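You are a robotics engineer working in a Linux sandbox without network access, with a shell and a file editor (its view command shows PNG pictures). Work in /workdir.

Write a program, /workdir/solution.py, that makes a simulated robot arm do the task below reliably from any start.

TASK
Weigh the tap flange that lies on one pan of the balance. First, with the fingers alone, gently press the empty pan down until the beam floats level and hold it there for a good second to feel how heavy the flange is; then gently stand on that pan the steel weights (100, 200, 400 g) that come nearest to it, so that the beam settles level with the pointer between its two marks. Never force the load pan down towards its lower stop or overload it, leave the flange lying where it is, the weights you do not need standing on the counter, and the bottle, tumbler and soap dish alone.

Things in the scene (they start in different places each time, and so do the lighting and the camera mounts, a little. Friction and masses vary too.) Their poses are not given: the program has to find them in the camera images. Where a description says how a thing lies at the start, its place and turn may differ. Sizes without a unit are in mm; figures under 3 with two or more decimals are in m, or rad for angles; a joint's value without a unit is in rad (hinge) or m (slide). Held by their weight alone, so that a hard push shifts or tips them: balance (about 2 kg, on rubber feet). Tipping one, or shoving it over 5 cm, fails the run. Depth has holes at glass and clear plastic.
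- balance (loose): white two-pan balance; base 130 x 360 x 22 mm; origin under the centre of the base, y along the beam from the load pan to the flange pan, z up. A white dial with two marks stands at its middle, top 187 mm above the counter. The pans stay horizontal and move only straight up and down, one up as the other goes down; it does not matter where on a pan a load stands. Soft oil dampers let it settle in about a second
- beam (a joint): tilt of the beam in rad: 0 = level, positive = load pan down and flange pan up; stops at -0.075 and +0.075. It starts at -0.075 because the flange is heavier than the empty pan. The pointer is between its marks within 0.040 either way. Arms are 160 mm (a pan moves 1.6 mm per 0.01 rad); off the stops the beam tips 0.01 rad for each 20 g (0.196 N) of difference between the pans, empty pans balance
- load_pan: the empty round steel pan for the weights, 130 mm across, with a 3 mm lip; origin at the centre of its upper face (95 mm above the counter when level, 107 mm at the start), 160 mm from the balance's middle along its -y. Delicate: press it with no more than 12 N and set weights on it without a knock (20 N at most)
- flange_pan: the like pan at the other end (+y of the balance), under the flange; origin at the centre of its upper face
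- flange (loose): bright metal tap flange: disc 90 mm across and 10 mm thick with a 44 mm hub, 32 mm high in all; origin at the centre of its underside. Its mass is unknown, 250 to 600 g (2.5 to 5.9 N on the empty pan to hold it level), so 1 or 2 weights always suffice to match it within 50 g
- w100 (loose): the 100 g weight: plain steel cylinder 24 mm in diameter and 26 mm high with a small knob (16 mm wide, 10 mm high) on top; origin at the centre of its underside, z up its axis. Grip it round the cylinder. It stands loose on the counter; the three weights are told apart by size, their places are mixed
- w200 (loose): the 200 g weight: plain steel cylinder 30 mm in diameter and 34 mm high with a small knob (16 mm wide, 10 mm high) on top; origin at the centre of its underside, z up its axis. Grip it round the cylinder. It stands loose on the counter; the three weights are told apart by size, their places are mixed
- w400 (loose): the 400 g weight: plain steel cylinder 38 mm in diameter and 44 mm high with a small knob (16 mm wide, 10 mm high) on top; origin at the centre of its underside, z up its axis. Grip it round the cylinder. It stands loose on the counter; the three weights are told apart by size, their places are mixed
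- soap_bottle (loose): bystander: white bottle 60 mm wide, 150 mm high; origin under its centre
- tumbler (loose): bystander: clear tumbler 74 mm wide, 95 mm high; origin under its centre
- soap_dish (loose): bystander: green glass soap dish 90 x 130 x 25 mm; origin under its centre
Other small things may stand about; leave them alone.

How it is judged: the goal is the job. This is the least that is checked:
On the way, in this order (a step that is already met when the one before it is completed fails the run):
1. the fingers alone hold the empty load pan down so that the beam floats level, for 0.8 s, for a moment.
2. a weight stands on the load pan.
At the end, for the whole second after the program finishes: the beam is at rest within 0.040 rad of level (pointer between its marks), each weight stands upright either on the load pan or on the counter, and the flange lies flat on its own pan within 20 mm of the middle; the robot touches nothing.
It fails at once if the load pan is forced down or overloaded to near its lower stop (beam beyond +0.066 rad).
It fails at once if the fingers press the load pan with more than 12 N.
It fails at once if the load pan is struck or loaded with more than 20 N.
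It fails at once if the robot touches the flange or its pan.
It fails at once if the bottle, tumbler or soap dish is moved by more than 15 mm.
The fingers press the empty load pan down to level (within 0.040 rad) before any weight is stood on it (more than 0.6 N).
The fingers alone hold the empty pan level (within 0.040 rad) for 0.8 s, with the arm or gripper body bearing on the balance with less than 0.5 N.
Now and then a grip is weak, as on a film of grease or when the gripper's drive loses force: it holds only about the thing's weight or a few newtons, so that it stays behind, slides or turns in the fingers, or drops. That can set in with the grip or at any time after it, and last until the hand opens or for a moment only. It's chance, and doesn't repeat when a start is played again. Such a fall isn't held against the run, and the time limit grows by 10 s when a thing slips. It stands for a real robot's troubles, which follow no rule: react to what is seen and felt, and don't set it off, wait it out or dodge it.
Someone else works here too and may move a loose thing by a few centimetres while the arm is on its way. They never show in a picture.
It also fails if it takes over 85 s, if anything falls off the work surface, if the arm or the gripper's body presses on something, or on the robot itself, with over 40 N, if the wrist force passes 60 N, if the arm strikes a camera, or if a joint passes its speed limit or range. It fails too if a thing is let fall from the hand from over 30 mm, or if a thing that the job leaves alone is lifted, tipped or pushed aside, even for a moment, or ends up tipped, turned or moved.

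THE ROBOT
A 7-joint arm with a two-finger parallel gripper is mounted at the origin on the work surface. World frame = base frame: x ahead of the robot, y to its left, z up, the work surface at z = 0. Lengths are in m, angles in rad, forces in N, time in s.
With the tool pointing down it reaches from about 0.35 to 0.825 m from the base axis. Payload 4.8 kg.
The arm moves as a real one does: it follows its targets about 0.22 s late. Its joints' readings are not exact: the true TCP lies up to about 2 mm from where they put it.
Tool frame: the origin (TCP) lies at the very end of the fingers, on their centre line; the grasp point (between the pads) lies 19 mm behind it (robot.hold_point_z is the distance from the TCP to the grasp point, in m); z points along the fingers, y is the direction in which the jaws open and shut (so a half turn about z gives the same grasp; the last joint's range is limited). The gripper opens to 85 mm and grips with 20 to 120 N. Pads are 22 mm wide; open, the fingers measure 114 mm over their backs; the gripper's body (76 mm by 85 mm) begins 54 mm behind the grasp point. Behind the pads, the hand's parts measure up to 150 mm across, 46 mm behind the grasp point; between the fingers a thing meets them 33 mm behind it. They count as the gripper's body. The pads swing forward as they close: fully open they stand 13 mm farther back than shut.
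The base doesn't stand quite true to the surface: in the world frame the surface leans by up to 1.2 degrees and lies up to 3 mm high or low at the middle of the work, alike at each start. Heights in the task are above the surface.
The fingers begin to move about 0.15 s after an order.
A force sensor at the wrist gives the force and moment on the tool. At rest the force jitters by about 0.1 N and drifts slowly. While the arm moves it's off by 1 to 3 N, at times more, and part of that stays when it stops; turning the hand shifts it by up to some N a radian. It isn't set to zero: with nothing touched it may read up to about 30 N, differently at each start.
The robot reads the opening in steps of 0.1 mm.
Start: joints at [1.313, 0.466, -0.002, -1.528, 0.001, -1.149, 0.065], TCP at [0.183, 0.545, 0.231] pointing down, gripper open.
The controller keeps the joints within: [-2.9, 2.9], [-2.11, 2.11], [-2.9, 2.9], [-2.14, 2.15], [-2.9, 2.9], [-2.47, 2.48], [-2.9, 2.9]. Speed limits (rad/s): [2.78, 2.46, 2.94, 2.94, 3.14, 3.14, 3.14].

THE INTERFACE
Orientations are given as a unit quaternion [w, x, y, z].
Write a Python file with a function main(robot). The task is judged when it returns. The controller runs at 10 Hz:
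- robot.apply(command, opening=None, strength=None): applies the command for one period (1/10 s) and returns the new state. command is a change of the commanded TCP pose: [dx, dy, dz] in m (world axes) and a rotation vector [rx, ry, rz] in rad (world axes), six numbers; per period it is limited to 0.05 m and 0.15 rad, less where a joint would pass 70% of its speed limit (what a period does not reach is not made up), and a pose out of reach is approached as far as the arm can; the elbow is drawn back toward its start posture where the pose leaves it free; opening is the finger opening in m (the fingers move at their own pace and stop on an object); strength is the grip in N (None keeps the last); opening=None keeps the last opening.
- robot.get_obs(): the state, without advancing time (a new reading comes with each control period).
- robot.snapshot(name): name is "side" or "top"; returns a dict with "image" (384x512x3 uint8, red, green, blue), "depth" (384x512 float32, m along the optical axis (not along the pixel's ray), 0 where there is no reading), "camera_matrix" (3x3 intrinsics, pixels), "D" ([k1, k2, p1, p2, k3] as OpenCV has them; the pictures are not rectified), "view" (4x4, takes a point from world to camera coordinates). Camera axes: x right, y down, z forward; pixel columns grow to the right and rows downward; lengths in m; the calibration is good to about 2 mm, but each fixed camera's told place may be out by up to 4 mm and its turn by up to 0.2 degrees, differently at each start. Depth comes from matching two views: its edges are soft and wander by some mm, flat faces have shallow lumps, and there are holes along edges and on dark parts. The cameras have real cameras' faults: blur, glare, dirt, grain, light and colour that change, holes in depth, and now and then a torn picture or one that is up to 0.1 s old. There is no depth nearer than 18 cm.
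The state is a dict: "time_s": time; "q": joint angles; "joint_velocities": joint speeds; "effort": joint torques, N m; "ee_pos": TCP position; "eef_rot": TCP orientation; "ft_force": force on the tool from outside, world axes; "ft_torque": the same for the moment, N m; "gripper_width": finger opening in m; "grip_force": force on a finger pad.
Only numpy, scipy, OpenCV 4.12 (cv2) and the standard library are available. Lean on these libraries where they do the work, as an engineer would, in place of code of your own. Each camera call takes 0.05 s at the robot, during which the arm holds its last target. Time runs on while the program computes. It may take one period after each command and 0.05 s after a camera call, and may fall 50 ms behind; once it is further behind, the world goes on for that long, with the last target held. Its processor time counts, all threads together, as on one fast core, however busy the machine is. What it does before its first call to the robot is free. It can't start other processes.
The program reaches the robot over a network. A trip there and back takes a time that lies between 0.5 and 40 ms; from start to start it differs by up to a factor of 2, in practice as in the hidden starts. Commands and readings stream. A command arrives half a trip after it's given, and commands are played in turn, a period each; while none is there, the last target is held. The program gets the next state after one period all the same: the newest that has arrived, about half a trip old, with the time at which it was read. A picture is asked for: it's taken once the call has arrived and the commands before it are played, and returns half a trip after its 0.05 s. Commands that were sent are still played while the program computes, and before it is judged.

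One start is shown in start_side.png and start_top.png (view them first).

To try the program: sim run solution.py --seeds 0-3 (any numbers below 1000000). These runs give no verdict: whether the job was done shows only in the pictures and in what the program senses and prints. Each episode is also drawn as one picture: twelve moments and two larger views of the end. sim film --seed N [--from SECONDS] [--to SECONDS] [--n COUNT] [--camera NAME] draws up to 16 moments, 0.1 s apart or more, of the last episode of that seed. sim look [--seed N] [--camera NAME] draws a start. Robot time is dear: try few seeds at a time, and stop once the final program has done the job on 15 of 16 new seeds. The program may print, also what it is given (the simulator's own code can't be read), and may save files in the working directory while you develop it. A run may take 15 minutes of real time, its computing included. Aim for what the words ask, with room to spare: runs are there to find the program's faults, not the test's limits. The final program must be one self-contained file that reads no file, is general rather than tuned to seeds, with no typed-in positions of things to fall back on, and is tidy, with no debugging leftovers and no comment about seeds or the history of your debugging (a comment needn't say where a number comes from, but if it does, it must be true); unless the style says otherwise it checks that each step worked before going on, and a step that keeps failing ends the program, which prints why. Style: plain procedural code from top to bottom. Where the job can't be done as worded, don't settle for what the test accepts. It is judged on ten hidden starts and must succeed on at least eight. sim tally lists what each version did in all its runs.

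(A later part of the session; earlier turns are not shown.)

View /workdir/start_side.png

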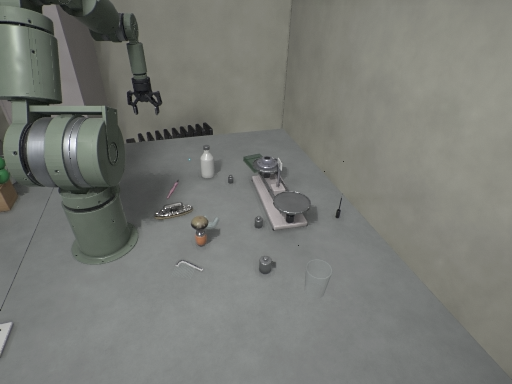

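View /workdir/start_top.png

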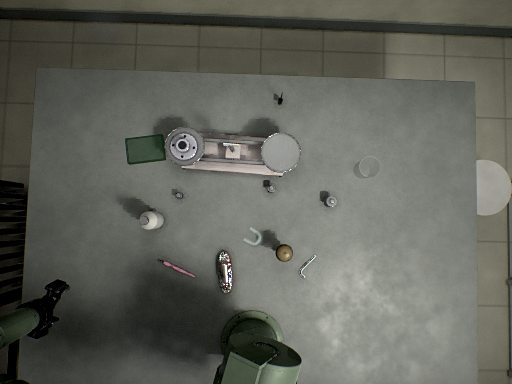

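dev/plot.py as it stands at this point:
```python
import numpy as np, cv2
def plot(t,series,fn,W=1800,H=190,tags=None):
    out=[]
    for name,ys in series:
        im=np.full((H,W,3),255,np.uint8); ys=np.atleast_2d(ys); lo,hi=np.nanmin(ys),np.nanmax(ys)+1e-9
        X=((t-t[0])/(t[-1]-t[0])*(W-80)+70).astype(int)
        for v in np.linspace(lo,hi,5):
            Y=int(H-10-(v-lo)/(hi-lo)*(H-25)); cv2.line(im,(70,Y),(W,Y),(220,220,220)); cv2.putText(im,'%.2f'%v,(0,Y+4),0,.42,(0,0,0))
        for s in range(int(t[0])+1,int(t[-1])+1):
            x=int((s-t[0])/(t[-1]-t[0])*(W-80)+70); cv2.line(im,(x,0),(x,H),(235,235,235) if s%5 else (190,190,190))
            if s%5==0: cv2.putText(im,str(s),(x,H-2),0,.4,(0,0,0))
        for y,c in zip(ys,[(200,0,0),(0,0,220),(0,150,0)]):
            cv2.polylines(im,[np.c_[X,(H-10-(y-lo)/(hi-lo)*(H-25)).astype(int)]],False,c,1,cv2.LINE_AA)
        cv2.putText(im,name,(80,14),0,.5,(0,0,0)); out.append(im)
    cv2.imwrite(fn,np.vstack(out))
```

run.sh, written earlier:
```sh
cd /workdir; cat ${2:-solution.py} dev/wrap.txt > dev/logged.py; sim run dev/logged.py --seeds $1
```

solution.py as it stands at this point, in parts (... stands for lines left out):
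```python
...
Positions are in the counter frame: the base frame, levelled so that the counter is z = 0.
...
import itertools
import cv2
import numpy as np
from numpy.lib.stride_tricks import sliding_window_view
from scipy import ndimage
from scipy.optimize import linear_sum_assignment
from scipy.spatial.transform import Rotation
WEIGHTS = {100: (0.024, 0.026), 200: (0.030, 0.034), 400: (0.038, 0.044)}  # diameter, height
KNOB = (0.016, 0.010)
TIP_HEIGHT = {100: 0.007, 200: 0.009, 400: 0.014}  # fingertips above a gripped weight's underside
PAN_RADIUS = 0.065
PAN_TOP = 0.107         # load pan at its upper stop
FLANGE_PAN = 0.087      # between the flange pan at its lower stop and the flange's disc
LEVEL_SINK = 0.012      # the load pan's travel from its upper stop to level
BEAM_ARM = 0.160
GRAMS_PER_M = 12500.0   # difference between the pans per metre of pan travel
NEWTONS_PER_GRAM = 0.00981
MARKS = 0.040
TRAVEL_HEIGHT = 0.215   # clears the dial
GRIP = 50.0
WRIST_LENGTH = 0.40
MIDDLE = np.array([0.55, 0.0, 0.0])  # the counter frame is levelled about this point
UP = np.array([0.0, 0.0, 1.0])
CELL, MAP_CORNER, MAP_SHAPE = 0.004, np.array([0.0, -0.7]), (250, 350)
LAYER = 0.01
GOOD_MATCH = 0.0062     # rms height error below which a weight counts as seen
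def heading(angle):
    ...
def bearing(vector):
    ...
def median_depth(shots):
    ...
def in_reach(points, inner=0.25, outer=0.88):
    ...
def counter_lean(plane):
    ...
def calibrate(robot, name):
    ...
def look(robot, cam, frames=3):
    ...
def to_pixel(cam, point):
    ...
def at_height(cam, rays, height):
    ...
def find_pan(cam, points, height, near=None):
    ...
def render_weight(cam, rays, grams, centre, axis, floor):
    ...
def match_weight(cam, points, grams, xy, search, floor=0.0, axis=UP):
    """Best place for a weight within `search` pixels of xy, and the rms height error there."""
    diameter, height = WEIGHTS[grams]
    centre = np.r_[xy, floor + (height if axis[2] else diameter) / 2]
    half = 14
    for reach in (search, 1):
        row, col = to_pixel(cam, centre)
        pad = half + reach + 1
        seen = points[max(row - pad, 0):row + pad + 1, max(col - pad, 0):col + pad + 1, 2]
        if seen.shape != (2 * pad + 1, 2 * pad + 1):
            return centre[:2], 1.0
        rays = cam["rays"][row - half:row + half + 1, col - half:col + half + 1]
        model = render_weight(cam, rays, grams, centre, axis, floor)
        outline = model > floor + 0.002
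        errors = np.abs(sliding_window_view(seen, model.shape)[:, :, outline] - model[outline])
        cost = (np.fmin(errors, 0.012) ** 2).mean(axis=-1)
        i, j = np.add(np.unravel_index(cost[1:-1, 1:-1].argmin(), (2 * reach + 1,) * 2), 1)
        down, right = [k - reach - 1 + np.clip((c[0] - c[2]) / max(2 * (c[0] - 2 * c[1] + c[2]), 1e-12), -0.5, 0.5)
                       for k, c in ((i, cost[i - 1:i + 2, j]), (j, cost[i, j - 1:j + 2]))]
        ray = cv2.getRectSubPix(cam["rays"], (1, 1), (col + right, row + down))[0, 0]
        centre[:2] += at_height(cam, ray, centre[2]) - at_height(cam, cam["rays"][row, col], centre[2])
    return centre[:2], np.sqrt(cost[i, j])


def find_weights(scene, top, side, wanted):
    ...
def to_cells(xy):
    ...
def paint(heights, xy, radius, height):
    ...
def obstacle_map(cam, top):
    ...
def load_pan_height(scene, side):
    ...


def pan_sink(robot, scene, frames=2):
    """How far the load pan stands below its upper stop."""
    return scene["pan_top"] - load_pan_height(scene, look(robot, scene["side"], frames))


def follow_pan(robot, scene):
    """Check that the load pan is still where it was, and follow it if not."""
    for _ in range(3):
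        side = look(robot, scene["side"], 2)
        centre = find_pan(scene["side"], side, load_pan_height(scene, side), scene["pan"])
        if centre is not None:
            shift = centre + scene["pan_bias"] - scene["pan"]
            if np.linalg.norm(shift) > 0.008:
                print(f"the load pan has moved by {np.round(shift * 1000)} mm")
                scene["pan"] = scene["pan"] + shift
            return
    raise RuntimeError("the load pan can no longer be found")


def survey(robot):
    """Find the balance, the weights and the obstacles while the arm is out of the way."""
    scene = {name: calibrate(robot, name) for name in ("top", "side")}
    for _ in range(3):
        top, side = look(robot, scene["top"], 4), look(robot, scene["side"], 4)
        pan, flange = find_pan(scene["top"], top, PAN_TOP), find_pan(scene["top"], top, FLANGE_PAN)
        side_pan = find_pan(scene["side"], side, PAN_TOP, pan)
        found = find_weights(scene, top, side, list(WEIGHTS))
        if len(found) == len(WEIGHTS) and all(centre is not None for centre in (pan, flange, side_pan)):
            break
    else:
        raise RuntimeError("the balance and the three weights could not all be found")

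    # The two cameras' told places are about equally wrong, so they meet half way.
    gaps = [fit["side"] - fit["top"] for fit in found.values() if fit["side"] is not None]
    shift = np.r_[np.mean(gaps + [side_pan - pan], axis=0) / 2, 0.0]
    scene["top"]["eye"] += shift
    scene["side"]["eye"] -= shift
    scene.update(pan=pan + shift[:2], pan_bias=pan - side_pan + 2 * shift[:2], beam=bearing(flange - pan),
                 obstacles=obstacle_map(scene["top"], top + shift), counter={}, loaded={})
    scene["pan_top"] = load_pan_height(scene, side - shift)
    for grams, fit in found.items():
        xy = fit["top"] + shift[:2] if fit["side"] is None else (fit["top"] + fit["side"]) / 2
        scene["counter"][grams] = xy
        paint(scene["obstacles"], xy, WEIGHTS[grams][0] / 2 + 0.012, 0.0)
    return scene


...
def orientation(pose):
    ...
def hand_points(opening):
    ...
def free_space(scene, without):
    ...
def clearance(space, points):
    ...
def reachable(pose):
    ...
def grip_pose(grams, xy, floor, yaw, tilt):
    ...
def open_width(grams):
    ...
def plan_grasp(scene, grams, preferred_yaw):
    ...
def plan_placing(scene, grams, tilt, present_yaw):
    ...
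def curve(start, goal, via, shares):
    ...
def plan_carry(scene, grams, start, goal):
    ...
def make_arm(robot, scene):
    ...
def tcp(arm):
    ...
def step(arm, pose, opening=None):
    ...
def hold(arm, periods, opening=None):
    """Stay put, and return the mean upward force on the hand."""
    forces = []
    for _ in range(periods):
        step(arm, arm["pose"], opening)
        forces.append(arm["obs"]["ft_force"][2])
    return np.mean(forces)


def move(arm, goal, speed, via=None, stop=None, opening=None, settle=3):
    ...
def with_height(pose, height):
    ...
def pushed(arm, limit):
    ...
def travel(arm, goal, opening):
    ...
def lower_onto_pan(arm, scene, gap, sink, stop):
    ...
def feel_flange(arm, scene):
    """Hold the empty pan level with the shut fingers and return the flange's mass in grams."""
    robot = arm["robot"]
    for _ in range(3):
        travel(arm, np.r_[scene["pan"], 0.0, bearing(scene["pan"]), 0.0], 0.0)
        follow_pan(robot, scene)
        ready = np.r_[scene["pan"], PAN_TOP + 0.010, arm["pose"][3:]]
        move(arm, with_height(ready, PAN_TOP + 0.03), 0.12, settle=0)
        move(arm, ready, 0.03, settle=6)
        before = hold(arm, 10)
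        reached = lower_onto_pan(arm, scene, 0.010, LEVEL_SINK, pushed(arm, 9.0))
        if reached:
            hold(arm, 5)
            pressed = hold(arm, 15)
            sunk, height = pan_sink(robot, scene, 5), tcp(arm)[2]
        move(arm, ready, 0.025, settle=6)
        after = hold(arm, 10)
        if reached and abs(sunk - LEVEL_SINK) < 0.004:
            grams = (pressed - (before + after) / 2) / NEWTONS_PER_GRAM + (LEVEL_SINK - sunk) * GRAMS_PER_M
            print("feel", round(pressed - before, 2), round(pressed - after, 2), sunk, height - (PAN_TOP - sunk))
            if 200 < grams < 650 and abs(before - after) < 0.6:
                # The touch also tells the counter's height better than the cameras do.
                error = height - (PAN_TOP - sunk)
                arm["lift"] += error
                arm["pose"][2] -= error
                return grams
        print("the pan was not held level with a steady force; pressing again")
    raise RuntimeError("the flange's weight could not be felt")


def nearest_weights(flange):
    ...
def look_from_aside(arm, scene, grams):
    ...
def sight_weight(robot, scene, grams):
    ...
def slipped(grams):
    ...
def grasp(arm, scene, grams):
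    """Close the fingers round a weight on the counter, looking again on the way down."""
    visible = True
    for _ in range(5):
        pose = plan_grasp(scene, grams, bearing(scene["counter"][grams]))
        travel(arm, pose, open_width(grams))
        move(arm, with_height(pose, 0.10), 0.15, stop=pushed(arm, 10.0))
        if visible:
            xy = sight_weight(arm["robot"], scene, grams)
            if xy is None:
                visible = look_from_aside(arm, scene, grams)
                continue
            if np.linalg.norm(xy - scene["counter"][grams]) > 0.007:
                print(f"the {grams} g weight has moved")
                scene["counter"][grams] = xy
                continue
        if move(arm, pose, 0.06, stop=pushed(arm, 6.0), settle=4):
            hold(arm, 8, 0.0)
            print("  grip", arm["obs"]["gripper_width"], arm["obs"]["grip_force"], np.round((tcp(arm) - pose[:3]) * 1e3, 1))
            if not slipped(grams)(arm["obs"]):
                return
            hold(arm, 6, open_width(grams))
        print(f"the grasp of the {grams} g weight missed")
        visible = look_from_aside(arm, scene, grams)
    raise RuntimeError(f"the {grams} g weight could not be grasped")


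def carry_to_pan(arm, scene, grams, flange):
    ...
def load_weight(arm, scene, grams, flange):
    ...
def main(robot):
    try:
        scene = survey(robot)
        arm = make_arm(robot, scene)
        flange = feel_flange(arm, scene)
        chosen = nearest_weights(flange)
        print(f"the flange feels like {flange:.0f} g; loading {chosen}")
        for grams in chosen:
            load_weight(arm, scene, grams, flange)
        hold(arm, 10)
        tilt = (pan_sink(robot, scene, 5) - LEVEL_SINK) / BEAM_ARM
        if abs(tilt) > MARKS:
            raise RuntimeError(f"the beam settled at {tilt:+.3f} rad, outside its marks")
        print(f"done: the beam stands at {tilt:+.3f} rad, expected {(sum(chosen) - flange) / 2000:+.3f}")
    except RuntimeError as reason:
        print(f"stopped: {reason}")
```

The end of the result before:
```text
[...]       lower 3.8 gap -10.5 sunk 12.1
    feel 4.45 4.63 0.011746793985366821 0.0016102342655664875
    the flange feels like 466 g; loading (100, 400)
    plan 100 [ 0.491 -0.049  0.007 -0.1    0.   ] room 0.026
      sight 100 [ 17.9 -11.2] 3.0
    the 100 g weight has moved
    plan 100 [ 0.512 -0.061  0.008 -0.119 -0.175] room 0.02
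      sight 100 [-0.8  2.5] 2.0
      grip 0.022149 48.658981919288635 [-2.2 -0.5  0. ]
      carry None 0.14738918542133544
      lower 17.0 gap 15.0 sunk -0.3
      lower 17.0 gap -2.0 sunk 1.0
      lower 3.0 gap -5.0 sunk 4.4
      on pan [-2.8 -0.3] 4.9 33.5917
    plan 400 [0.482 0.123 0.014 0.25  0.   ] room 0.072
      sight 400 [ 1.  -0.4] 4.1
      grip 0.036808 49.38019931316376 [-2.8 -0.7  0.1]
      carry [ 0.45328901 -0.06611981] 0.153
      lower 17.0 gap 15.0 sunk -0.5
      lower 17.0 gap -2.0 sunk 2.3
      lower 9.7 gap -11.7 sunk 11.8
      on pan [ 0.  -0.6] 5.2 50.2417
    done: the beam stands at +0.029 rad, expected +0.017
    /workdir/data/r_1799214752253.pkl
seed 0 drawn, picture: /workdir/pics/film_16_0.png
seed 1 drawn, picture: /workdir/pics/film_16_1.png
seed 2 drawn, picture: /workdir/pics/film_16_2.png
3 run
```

```bash
cd /workdir; rm data/r_*; ulimit -f; cat > dev/wrap.txt <<'E'

_main = main
def main(robot):
    import pickle, time, os
    log, snaps = [], []
    class R:
        hold_point_z = robot.hold_point_z
        def get_obs(s): return robot.get_obs()
        def apply(s, c, opening=None, strength=None):
            o = robot.apply(c, opening=opening, strength=strength); log.append((np.array(c), opening, o)); return o
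        def snapshot(s, n):
            x = robot.snapshot(n); snaps.append((n, log[-1][2]['time_s'] if log else 0, x)); return x
    try: _main(R())
    finally:
        d='/workdir/data/r_%d_%d' % (time.time()*1000, os.getpid()); print(d); os.mkdir(d)
        pickle.dump(log, open(d+'/log.pkl', 'wb'))
        for k in range(0,len(snaps),20):
            pickle.dump([(n,t,dict(x,image=x['image'] if i==0 or snaps[k+i-1][:2]!=(n,t) else None,depth=(x['depth']*1e4).clip(0,65000).astype(np.uint16))) for i,(n,t,x) in enumerate(snaps[k:k+20])], open(d+'/s%03d.pkl'%k, 'wb'))
E
cat > dev/p3.py <<'E'
import sys,glob,pickle; sys.path.insert(0,'/workdir/dev')
from plot import *
log=pickle.load(open(sys.argv[1]+'/log.pkl','rb'))
g=lambda k:np.array([l[2][k] for l in log]); t=g('time_s'); F=g('ft_force'); p=g('ee_pos'); T=g('ft_torque')
a,b=(float(sys.argv[2]),float(sys.argv[3])) if len(sys.argv)>2 else (0,999)
k=(t>a)&(t<b); F=F-F[60]
plot(t[k],[('z',p[k,2]*1e3),('Fz',F[k,2]),('Fx,Fy',F[k,:2].T),('xy',(p[k,:2]*1e3).T),('width',g('gripper_width')[k]*1e3),('grip',g('grip_force')[k])],'dev/p.png')
E
bash dev/run.sh 3 | tee dev/out.txt; python3 dev/p3.py $(grep -o '/workdir/data/r_.*' dev/out.txt)
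```

View /workdir/dev/p.png

View /workdir/pics/film_16_2.png

```text
unlimited
seed 3: ran (41.59 s, 0.06 s of it while the program computed)
  peaks (forces smoothed over 0.04 s; joint_speed as a share of its limit): {'wrist_N': 19.04, 'joint_speed': 0.32}; upsets: ['w100 was moved 25 mm at 5.4 s']
  printed:
      lower 17.0 gap -7.0 sunk 9.4
      lower 2.6 gap -9.6 sunk 11.7
    feel 3.65 3.66 0.012474387884140015 0.0034082793806732847
    the flange feels like 367 g; loading (400,)
    plan 400 [0.409 0.126 0.014 0.299 0.   ] room 0.089
      sight 400 [-0.2  0.3] 2.9
      grip 0.036701 50.31598091125488 [ 0.4 -0.5  0.3]
      carry [ 0.4185232  -0.20018451] 0.153
      lower 17.0 gap 15.0 sunk -0.3
      lower 17.0 gap -2.0 sunk 1.7
      lower 10.3 gap -12.3 sunk 11.5
      on pan [ 2.4 -2.4] 6.6 34.8
      sight 400 [-16.7  37.2] 10.1
    stopped: the 400 g weight is not standing on the counter
    /workdir/data/r_1799214831413_19491
seed 3 drawn, picture: /workdir/pics/film_17_3.png
1 run
```

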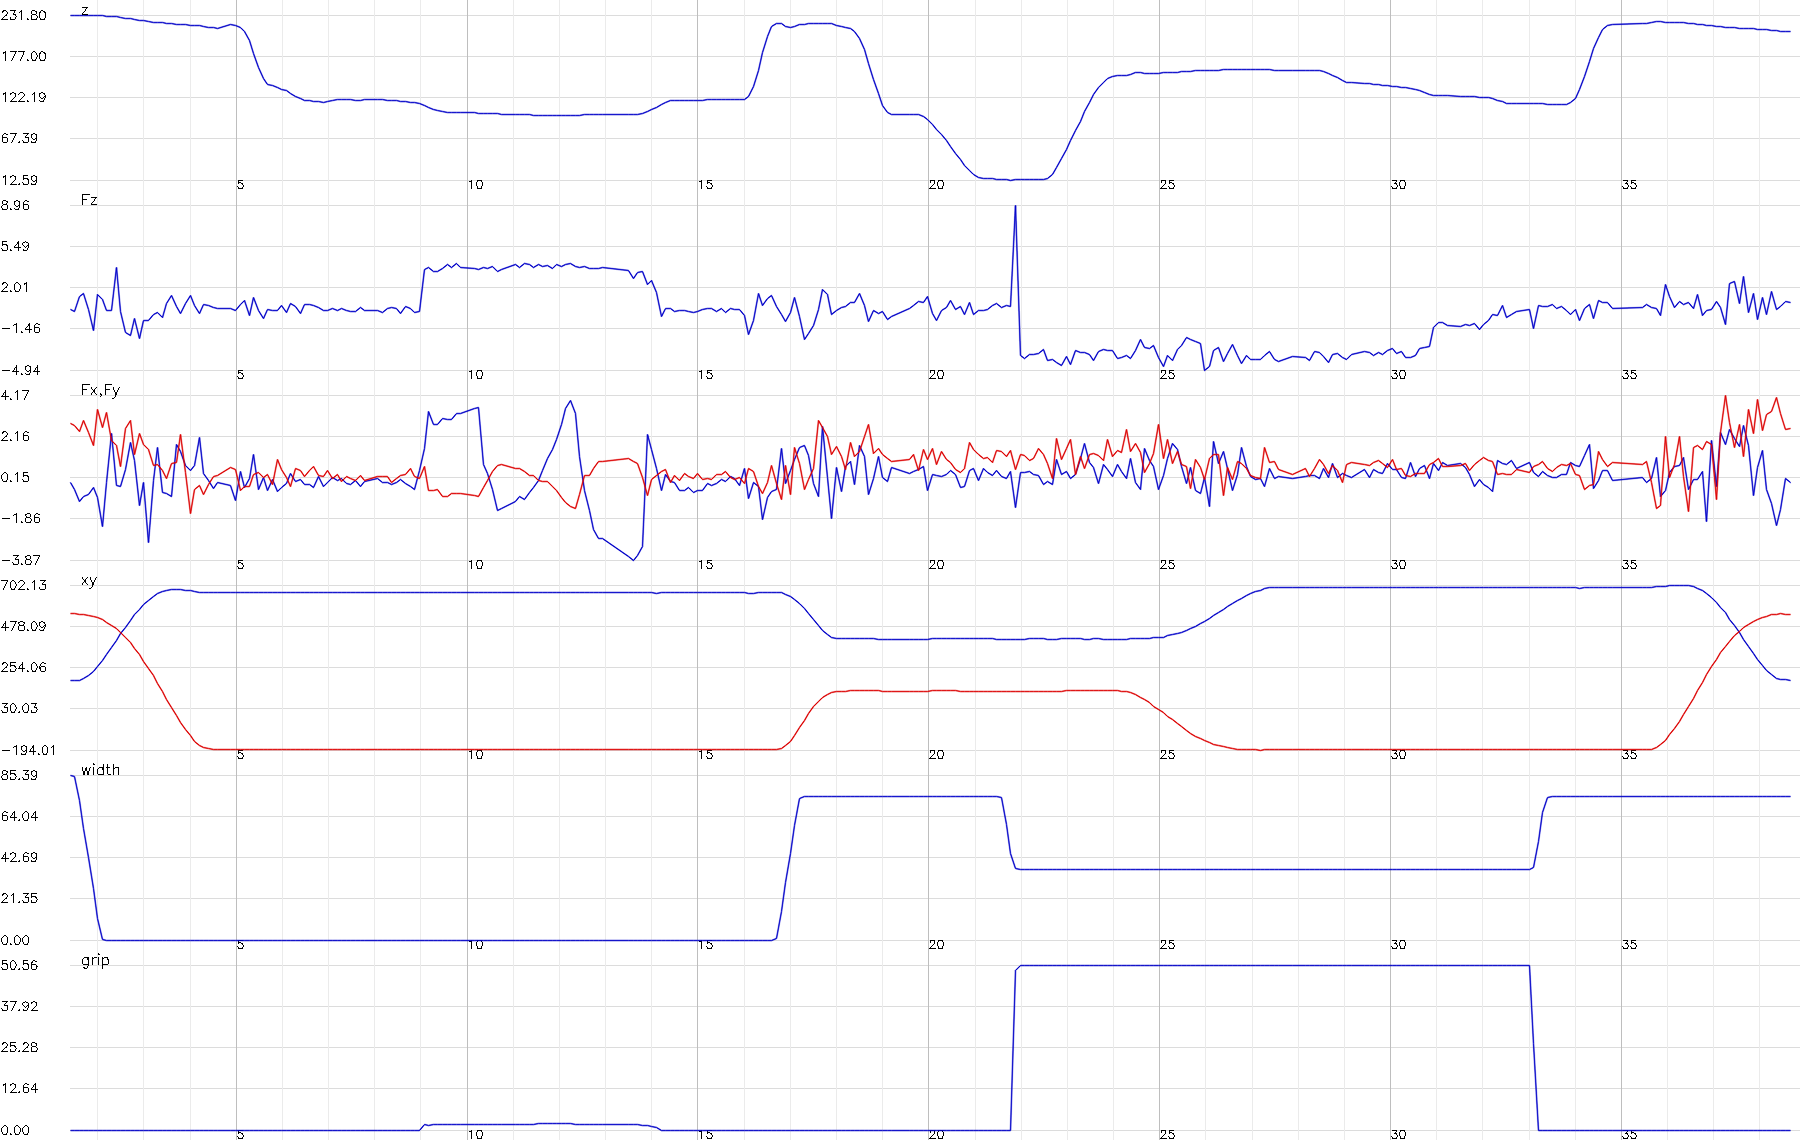

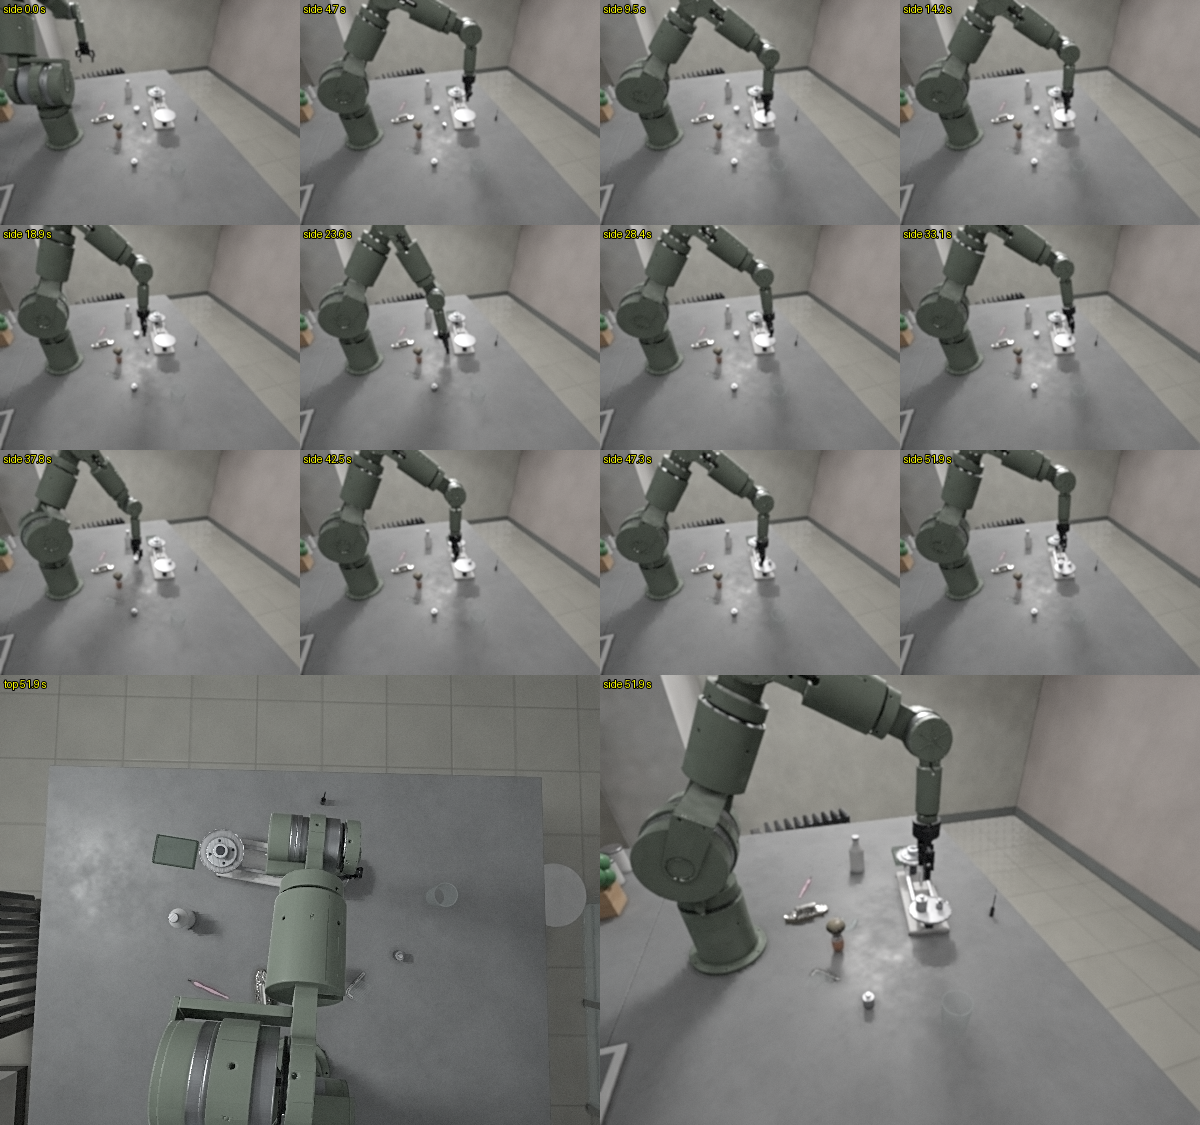

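```bash
cd /workdir; cat > dev/rp.py <<'E'
import sys,glob,pickle; sys.path.insert(0,'/workdir')
import numpy as np, cv2
def loadrun(d):
    S=[]
    for f in sorted(glob.glob(d+'/s*.pkl')): S+=pickle.load(open(f,'rb'))
    for n,t,x in S: x['depth']=x['depth'].astype(np.float32)/1e4
    return S
class Rep:
    def __init__(s,S,t=0): s.S=S; s.at(t)
    def at(s,t):
        s.k={'top':0,'side':0}; s.sel={}
        for c in s.k:
            tt=min((x[1] for x in s.S if x[0]==c),key=lambda u:abs(u-t)); s.sel[c]=[x[2] for x in s.S if x[0]==c and x[1]==tt]
        return s
    def snapshot(s,n): s.k[n]+=1; return s.sel[n][(s.k[n]-1)%len(s.sel[n])]
def col(h,lo,hi,f=10):
    c=cv2.applyColorMap(np.nan_to_num((h-lo)/(hi-lo)*255).clip(0,255).astype(np.uint8),cv2.COLORMAP_TURBO); c[np.isnan(h)]=0
    return cv2.resize(c,None,fx=f,fy=f,interpolation=cv2.INTER_NEAREST)
E
cat > dev/t3.py <<'E'
import sys; sys.path.insert(0,'/workdir/dev')
from rp import *
from solution import *
S=loadrun(sys.argv[1]); r=Rep(S); sc=survey(r); print(sorted({(x[0],x[1]) for x in S}))
out=[]
for t in (28,32.9,34.7):
    r.at(t); side=look(r,sc['side']); a,b=to_pixel(sc['side'],np.r_[sc['pan'],.11])
    out.append(np.vstack([col(side[a-30:a+20,b-30:b+30,2],.06,.17),cv2.resize(r.sel['side'][0]['image'][a-30:a+20,b-30:b+30,::-1],None,fx=10,fy=10)]))
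cv2.imwrite('dev/p.png',np.hstack(out))
E
python3 dev/t3.py data/r_*
```

View /workdir/dev/p.png

```text
[('side', 0), ('side', 4.6), ('side', 7.7833), ('side', 9.8667), ('side', 10.75), ('side', 12.9417), ('side', 19.2), ('side', 27.575), ('side', 27.8667), ('side', 29.15), ('side', 31.2333), ('side', 32.7167), ('side', 34.8), ('side', 38.65), ('top', 0), ('top', 38.65)]
```

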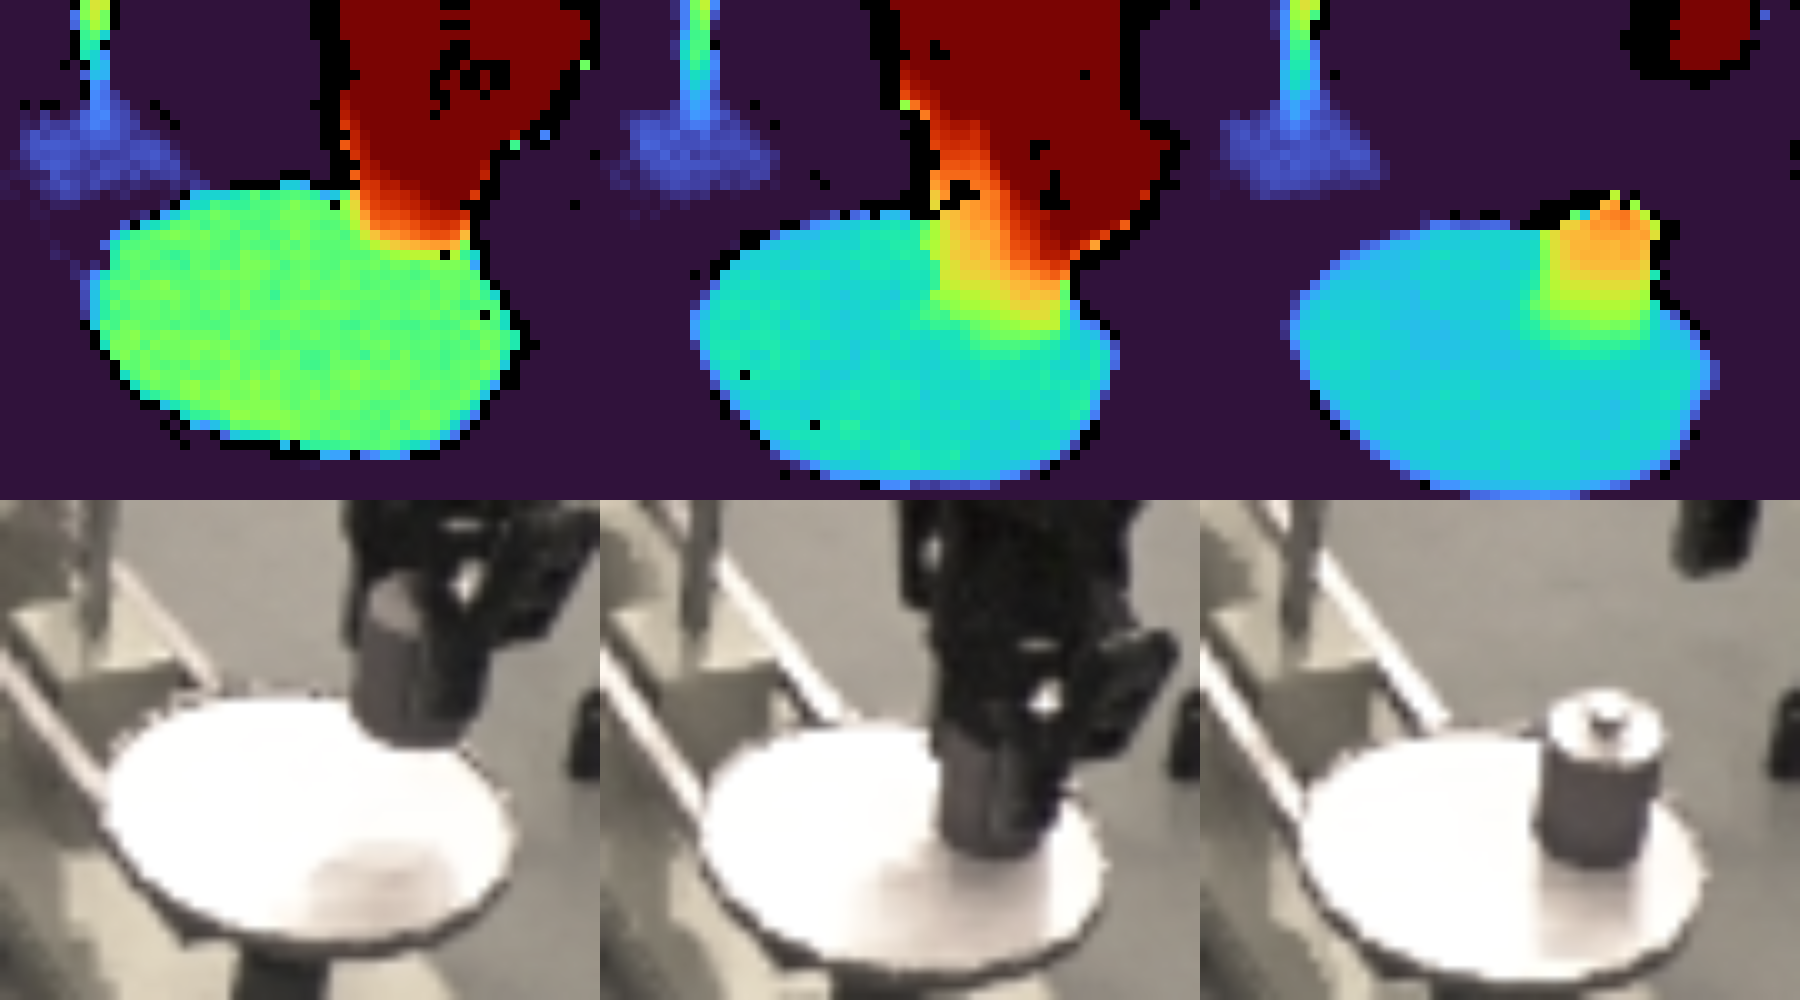

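```bash
cd /workdir; python3 - <<'E'
s=open('solution.py').read()
def rep(a,b):
    global s
    assert s.count(a)==1,(a,s.count(a)); s=s.replace(a,b)
rep('''        outline = model > floor + 0.002
''','''        # On the pan only the weight's core is compared: its edges stand out against the far counter.
        outline = ndimage.binary_erosion(model > floor + 0.002, iterations=3 if floor else 1)
''') if False else None
rep('''        outline = model > floor + 0.002
''','''        outline = model > floor + 0.002
        if floor:  # on the pan, the weight's edges stand out against the counter beyond
            seen, outline = np.fmax(seen, floor), ndimage.binary_erosion(outline)
''')
rep('''def follow_pan(''','''def beam_sink(robot, scene):
    """The same more exactly, with the rise of the flange pan wherever the top camera sees that."""
    pixels, start = scene["flange_pan"]
    rise = look(robot, scene["top"], 6)[pixels][:, 2] - start
    rise = rise[np.abs(rise - LEVEL_SINK) < LEVEL_SINK + 0.008]
    sunk = pan_sink(robot, scene, 4)
    print("  beam", round(sunk*1e3,1), len(rise), len(start), len(rise) and round(float(np.median(rise))*1e3,1))
    if len(rise) > len(start) / 3 and abs(np.median(rise) - sunk) < 0.004:
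        return (2 * float(np.median(rise)) + sunk) / 3
    return sunk


def follow_pan(''')
rep('''    scene["pan_top"] = load''','''    pixels = np.linalg.norm(top[..., :2] - flange, axis=-1) < PAN_RADIUS - 0.008
    scene["flange_pan"] = pixels, top[pixels][:, 2]
    scene["pan_top"] = load''')
rep('look(robot, scene["top"], 4), look(robot, scene["side"], 4)','look(robot, scene["top"], 6), look(robot, scene["side"], 4)')
rep('pan_sink(robot, scene, 5), tcp','beam_sink(robot, scene), tcp')
rep('(pan_sink(robot, scene, 5) -','(beam_sink(robot, scene) -')
rep('forces.append(arm["obs"]["ft_force"][2])','forces.append(arm["obs"]["ft_force"] @ arm["lean"].apply(UP))')
rep('''            hold(arm, 8, 0.0)
''','''            for spare in (0.014, 0.008, 0.005, 0.003, 0.002, 0.001, 0.0, -0.001, -0.002, -0.003):
                hold(arm, 1, WEIGHTS[grams][0] + spare)
            hold(arm, 4, 0.0)
''')
rep('''    except RuntimeError as reason:''','''        travel(arm, arm["home"], None); beam_sink(robot, scene); beam_sink(robot, scene)
    except RuntimeError as reason:''')
open('solution.py','w').write(s)
E
bash dev/run.sh 4-11 | tee dev/out.txt
```

```text
seed 4: ran (56.48 s, 0.13 s of it while the program computed)
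  peaks (forces smoothed over 0.04 s; joint_speed as a share of its limit): {'wrist_N': 15.61, 'joint_speed': 0.38}
  printed:
      lower 16.2 gap -6.2 sunk 9.7
      lower 2.3 gap -8.5 sunk 11.7
      beam 13.7 849 849 13.6
    feel 5.1 5.07 0.013604819774627686 0.003934387096450845
    the flange feels like 498 g; loading (100, 400)
    plan 100 [ 0.423 -0.044  0.007 -0.103  0.   ] room 0.044
      sight 100 [-1.2 -0.8] 3.1
      grip 0.021935 48.941030502319336 [0.8 0.3 0.6]
      carry [ 0.40418994 -0.15607327] 0.14600000000000002
      lower 16.8 gap 15.2 sunk -0.5
      lower 16.8 gap -1.5 sunk 3.4
      on pan [-0.1 -1.4] 4.0 32.575
    plan 400 [ 0.406 -0.167  0.014 -0.39   0.   ] room 0.048
      sight 400 [ 0.3 -1.1] 2.9
      grip 0.036701 49.03007447719574 [-1.3  0.7  0.6]
      carry None 0.153
      lower 17.0 gap 15.0 sunk -0.5
      lower 17.0 gap -2.0 sunk 2.3
      lower 9.7 gap -11.7 sunk 12.0
      on pan [ 1.3 -0.2] 6.2 49.9
      sight 400 [49.  46.5] 10.0
    stopped: the 400 g weight is not standing on the counter
    /workdir/data/r_1799214997238_23218
seed 5: ran (41.73 s, 0.16 s of it while the program computed)
  peaks (forces smoothed over 0.04 s; joint_speed as a share of its limit): {'wrist_N': 7.27, 'joint_speed': 0.41}
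  printed:
      lower 16.8 gap -6.8 sunk 8.9
      lower 3.1 gap -10.0 sunk 12.3
      beam 11.6 885 885 11.3
    feel 3.69 3.77 0.011406928300857544 0.0019034042762841041
    the flange feels like 388 g; loading (400,)
    plan 400 [ 0.52  -0.242  0.014  0.612  0.   ] room 0.02
      sight 400 [0.9 0.4] 3.8
      grip 0.036701 49.66384291648865 [0.6 0.2 0.7]
      carry None 0.153
      lower 16.8 gap 15.2 sunk 0.5
      lower 16.5 gap -1.3 sunk 3.2
      lower 8.8 gap -10.1 sunk 10.6
      on pan [-0.1  1.9] 5.0 33.2583
      beam 15.1 885 885 15.1
    done: the beam stands at +0.019 rad, expected +0.006
      beam 15.2 885 885 15.1
      beam 15.0 885 885 15.5
    /workdir/data/r_1799214976997_23214
seed 6: ran (60.66 s, 0.14 s of it while the program computed)
  peaks (forces smoothed over 0.04 s; joint_speed as a share of its limit): {'wrist_N': 8.71, 'joint_speed': 0.34}
  printed:
      lower 17.0 gap -7.0 sunk 7.7
      lower 4.3 gap -11.3 sunk 11.8
      beam 13.6 888 888 13.9
    feel 5.96 6.11 0.013796220223108927 0.001420581360185913
    the flange feels like 593 g; loading (200, 400)
    plan 200 [ 0.532 -0.351  0.012 -0.583 -0.349] room 0.026
      sight 200 [-0.6  1.6] 2.6
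      grip 0.028354999999999998 49.462337493896484 [0.5 0.1 0.6]
      carry None 0.15073616114660535
      lower 17.0 gap 15.0 sunk 0.0
      lower 17.0 gap -2.0 sunk 1.9
      lower 2.1 gap -4.1 sunk 4.8
      on pan [-3.9  0.2] 4.0 33.1333
    plan 400 [0.489 0.04  0.014 0.082 0.   ] room 0.067
      sight 400 [ 1.8 -0.5] 4.5
      grip 0.036701 51.618449091911316 [ 1.1 -0.3  0.6]
      carry [ 0.47956522 -0.20122524] 0.153
      lower 17.0 gap 15.0 sunk 0.5
      lower 16.5 gap -1.5 sunk 1.7
      lower 10.3 gap -11.8 sunk 10.2
      lower 2.0 gap -13.8 sunk 11.7
      on pan [ 2.5 -1.1] 5.0 51.9917
      beam 12.1 888 888 12.7
    done: the beam stands at +0.003 rad, expected +0.004
      beam 12.0 888 888 12.8
      beam 12.1 888 888 13.1
    /workdir/data/r_1799215009169_23215
seed 7: ran (57.89 s, 0.18 s of it while the program computed)
  peaks (forces smoothed over 0.04 s; joint_speed as a share of its limit): {'wrist_N': 25.1, 'joint_speed': 0.24}
  printed:
      lower 16.2 gap -6.2 sunk 5.4
      lower 6.6 gap -12.8 sunk 12.1
      beam 14.2 883 883 13.9
    feel 5.22 5.49 0.01399320363998413 0.00027513280472556134
    the flange feels like 521 g; loading (100, 400)
    plan 100 [ 0.463 -0.178  0.007 -0.366  0.   ] room 0.055
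      sight 100 [1.1 0.3] 3.2
      grip 0.023861 2.427181228995323 [-0.1  0.7  0.3]
      carry None 0.14600000000000002
    the 100 g weight slipped 23.7833 [ 0.46302536 -0.17622753  0.04732349] 0.001498
      on pan [-14.9  53.7] 11.0 26.3833
      sight 100 [-1.2 -1.4] 2.7
    plan 100 [ 0.463 -0.178  0.007 -0.366  0.   ] room 0.055
      sight 100 [-1.1 -0.6] 2.8
      grip 0.023754 4.4734738022089005 [-0.7  0.3  0.5]
      carry None 0.14600000000000002
    the 100 g weight slipped 33.0 [ 0.46407126 -0.17628647  0.04765692] 0.000749
      on pan [-14.8  53.6] 11.2 35.6
      sight 100 [-3.8  0.5] 3.4
    plan 100 [ 0.463 -0.178  0.007 -0.366  0.   ] room 0.055
      sight 100 [-3.7  0.6] 3.4
      grip 0.022042 48.716599345207214 [-0.9 -0.2  0.5]
      carry None 0.14600000000000002
      lower 16.9 gap 15.1 sunk 0.8
      lower 16.2 gap -1.1 sunk 0.8
      lower 3.2 gap -4.4 sunk 5.1
      on pan [-7.  -2.4] 6.8 51.4333
      sight 100 [100.2  84.4] 7.1
    stopped: the 100 g weight is not standing on the counter
    /workdir/data/r_1799215027699_23221
seed 8: ran (41.99 s, 0.07 s of it while the program computed)
  peaks (forces smoothed over 0.04 s; joint_speed as a share of its limit): {'wrist_N': 6.42, 'joint_speed': 0.41}; upsets: ['w100 was moved 16 mm at 18.7 s']
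  printed:
      lower 16.8 gap -6.8 sunk 7.9
      lower 4.1 gap -10.9 sunk 12.2
      beam 10.9 895 895 12.8
    feel 4.16 4.34 0.012175679206848145 0.0016192711735071308
    the flange feels like 431 g; loading (400,)
    plan 400 [ 0.423 -0.056  0.014 -0.132  0.   ] room 0.041
      sight 400 [ 0.9 -1.2] 4.4
      grip 0.036594 51.434855461120605 [0.7 0.3 0.6]
      carry [ 0.43705955 -0.17605348] 0.153
      lower 16.7 gap 15.3 sunk -0.5
      lower 16.7 gap -1.5 sunk 1.8
      lower 7.7 gap -9.2 sunk 9.8
      on pan [ 2.4 -2.6] 5.1 33.925
      beam 10.4 895 895 11.2
    done: the beam stands at -0.007 rad, expected -0.016
      beam 10.5 895 895 11.6
      beam 10.7 895 895 11.5
    /workdir/data/r_1799215054992_2420
seed 9: ran (62.01 s, 0.13 s of it while the program computed)
  peaks (forces smoothed over 0.04 s; joint_speed as a share of its limit): {'wrist_N': 23.1, 'joint_speed': 0.33}; upsets: ['w100 was moved 22 mm at 18.7 s']
  printed:
      lower 17.0 gap -7.0 sunk 8.2
      lower 3.8 gap -10.8 sunk 12.0
      beam 11.3 871 871 11.9
    feel 3.07 2.97 0.011736313501993815 0.0013502410547077126
    the flange feels like 311 g; loading (100, 200)
    plan 100 [ 0.494 -0.348  0.007 -0.614  0.   ] room 0.109
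      sight 100 [-17.   -9.6] 3.6
    the 100 g weight has moved
    plan 100 [ 0.477 -0.358  0.007 -0.644  0.   ] room 0.123
      sight 100 [ 0.5 -0.1] 3.6
      grip 0.022149 48.03280055522919 [0.2 0.5 0.5]
      carry None 0.14600000000000002
      lower 16.7 gap 15.3 sunk -0.6
      lower 16.7 gap -1.4 sunk 1.9
      lower 2.4 gap -3.8 sunk 5.1
      on pan [ 1.6 -0.8] 5.4 36.2417
    plan 200 [0.516 0.063 0.009 0.121 0.   ] room 0.055
      sight 200 [-0.8 -1.8] 3.2
      grip 0.028462 49.35372769832611 [0.4 0.5 0.5]
      carry [ 0.53999247 -0.14625065] 0.148
      lower 17.0 gap 15.0 sunk 0.2
      lower 16.8 gap -1.8 sunk 2.9
      lower 8.2 gap -10.0 sunk 10.9
      on pan [2. 4.] 3.1 53.85
      beam 12.3 871 871 12.1
    done: the beam stands at +0.001 rad, expected -0.006
      beam 12.2 871 871 12.0
      beam 12.0 871 871 12.3
    /workdir/data/r_1799215098726_6098
seed 10: ran (41.38 s, 0.09 s of it while the program computed)
  peaks (forces smoothed over 0.04 s; joint_speed as a share of its limit): {'wrist_N': 12.46, 'joint_speed': 0.25}
  printed:
      lower 17.0 gap -7.0 sunk 7.6
      lower 4.4 gap -11.4 sunk 12.4
      beam 11.9 874 874 12.1
    feel 3.49 3.77 0.012074629465738932 0.0014305272238624989
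    the flange feels like 369 g; loading (400,)
    plan 400 [0.431 0.143 0.014 0.321 0.   ] room 0.064
      sight 400 [-0.3  0.3] 3.6
      grip 0.036701 48.96735191345215 [1.2 0.7 0.9]
      carry [ 0.40269531 -0.05200253] 0.153
      lower 16.8 gap 15.2 sunk 0.3
      lower 16.7 gap -1.4 sunk 3.8
      lower 8.2 gap -9.6 sunk 11.7
      on pan [-0.4  1.5] 5.1 33.5
      beam 16.9 873 874 17.0
    done: the beam stands at +0.031 rad, expected +0.015
      beam 16.9 874 874 16.8
      beam 16.6 874 874 16.8
    /workdir/data/r_1799215081990_8829
seed 11: ran (68.15 s, 0.12 s of it while the program computed)
  peaks (forces smoothed over 0.04 s; joint_speed as a share of its limit): {'wrist_N': 33.71, 'joint_speed': 0.27}
  printed:
      lower 17.0 gap -7.0 sunk 3.8
      lower 8.2 gap -15.2 sunk 13.1
      beam 12.4 844 844 12.5
    feel 3.45 3.35 0.012429594993591309 -0.0020433908449681015
    the flange feels like 341 g; loading (100, 200)
    plan 100 [ 0.431  0.265  0.01   1.07  -0.349] room 0.026
      sight 100 [ 0.3 -1.4] 4.1
      grip 0.023754 4.040401428937912 [0.1 0.3 0.5]
      carry [0.38097649 0.00347342] 0.14873616114660537
    the 100 g weight slipped 24.55 [0.43087589 0.2658646  0.05014792] 0.000107
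      on pan [29.8 57. ] 7.8 27.05
      sight 100 [-4.6 -1.4] 4.0
    plan 100 [ 0.431  0.265  0.01   1.07  -0.349] room 0.026
      sight 100 [-4.1 -2.7] 3.5
      grip 0.021935 47.87897050380707 [0.1 0.4 0.5]
      carry [0.38097649 0.00347342] 0.14873616114660537
      lower 17.0 gap 15.0 sunk 0.1
      lower 16.9 gap -1.9 sunk 3.9
      on pan [-5.3 -4.9] 5.4 43.575
    plan 200 [ 0.404 -0.149  0.009 -0.354  0.   ] room 0.101
      sight 200 [1. 3.] 2.8
      grip 0.028569 46.90042197704315 [0.1 0.4 0.6]
      carry None 0.148
      lower 17.0 gap 15.0 sunk 0.0
      lower 17.0 gap -2.0 sunk 3.3
      lower 5.4 gap -7.4 sunk 9.2
      on pan [-3.6 -5.4] 5.1 60.225
      beam 9.8 713 844 10.6
    done: the beam stands at -0.011 rad, expected -0.021
      beam 10.1 844 844 10.2
      beam 9.8 844 844 10.3
    /workdir/data/r_1799215143491_12247
seed 4 drawn, picture: /workdir/pics/film_25_4.png
seed 5 drawn, picture: /workdir/pics/film_25_5.png
seed 6 drawn, picture: /workdir/pics/film_25_6.png
seed 7 drawn, picture: /workdir/pics/film_25_7.png
seed 8 drawn, picture: /workdir/pics/film_25_8.png
seed 9 drawn, picture: /workdir/pics/film_25_9.png
seed 10 drawn, picture: /workdir/pics/film_25_10.png
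seed 11 drawn, picture: /workdir/pics/film_25_11.png
8 run
```

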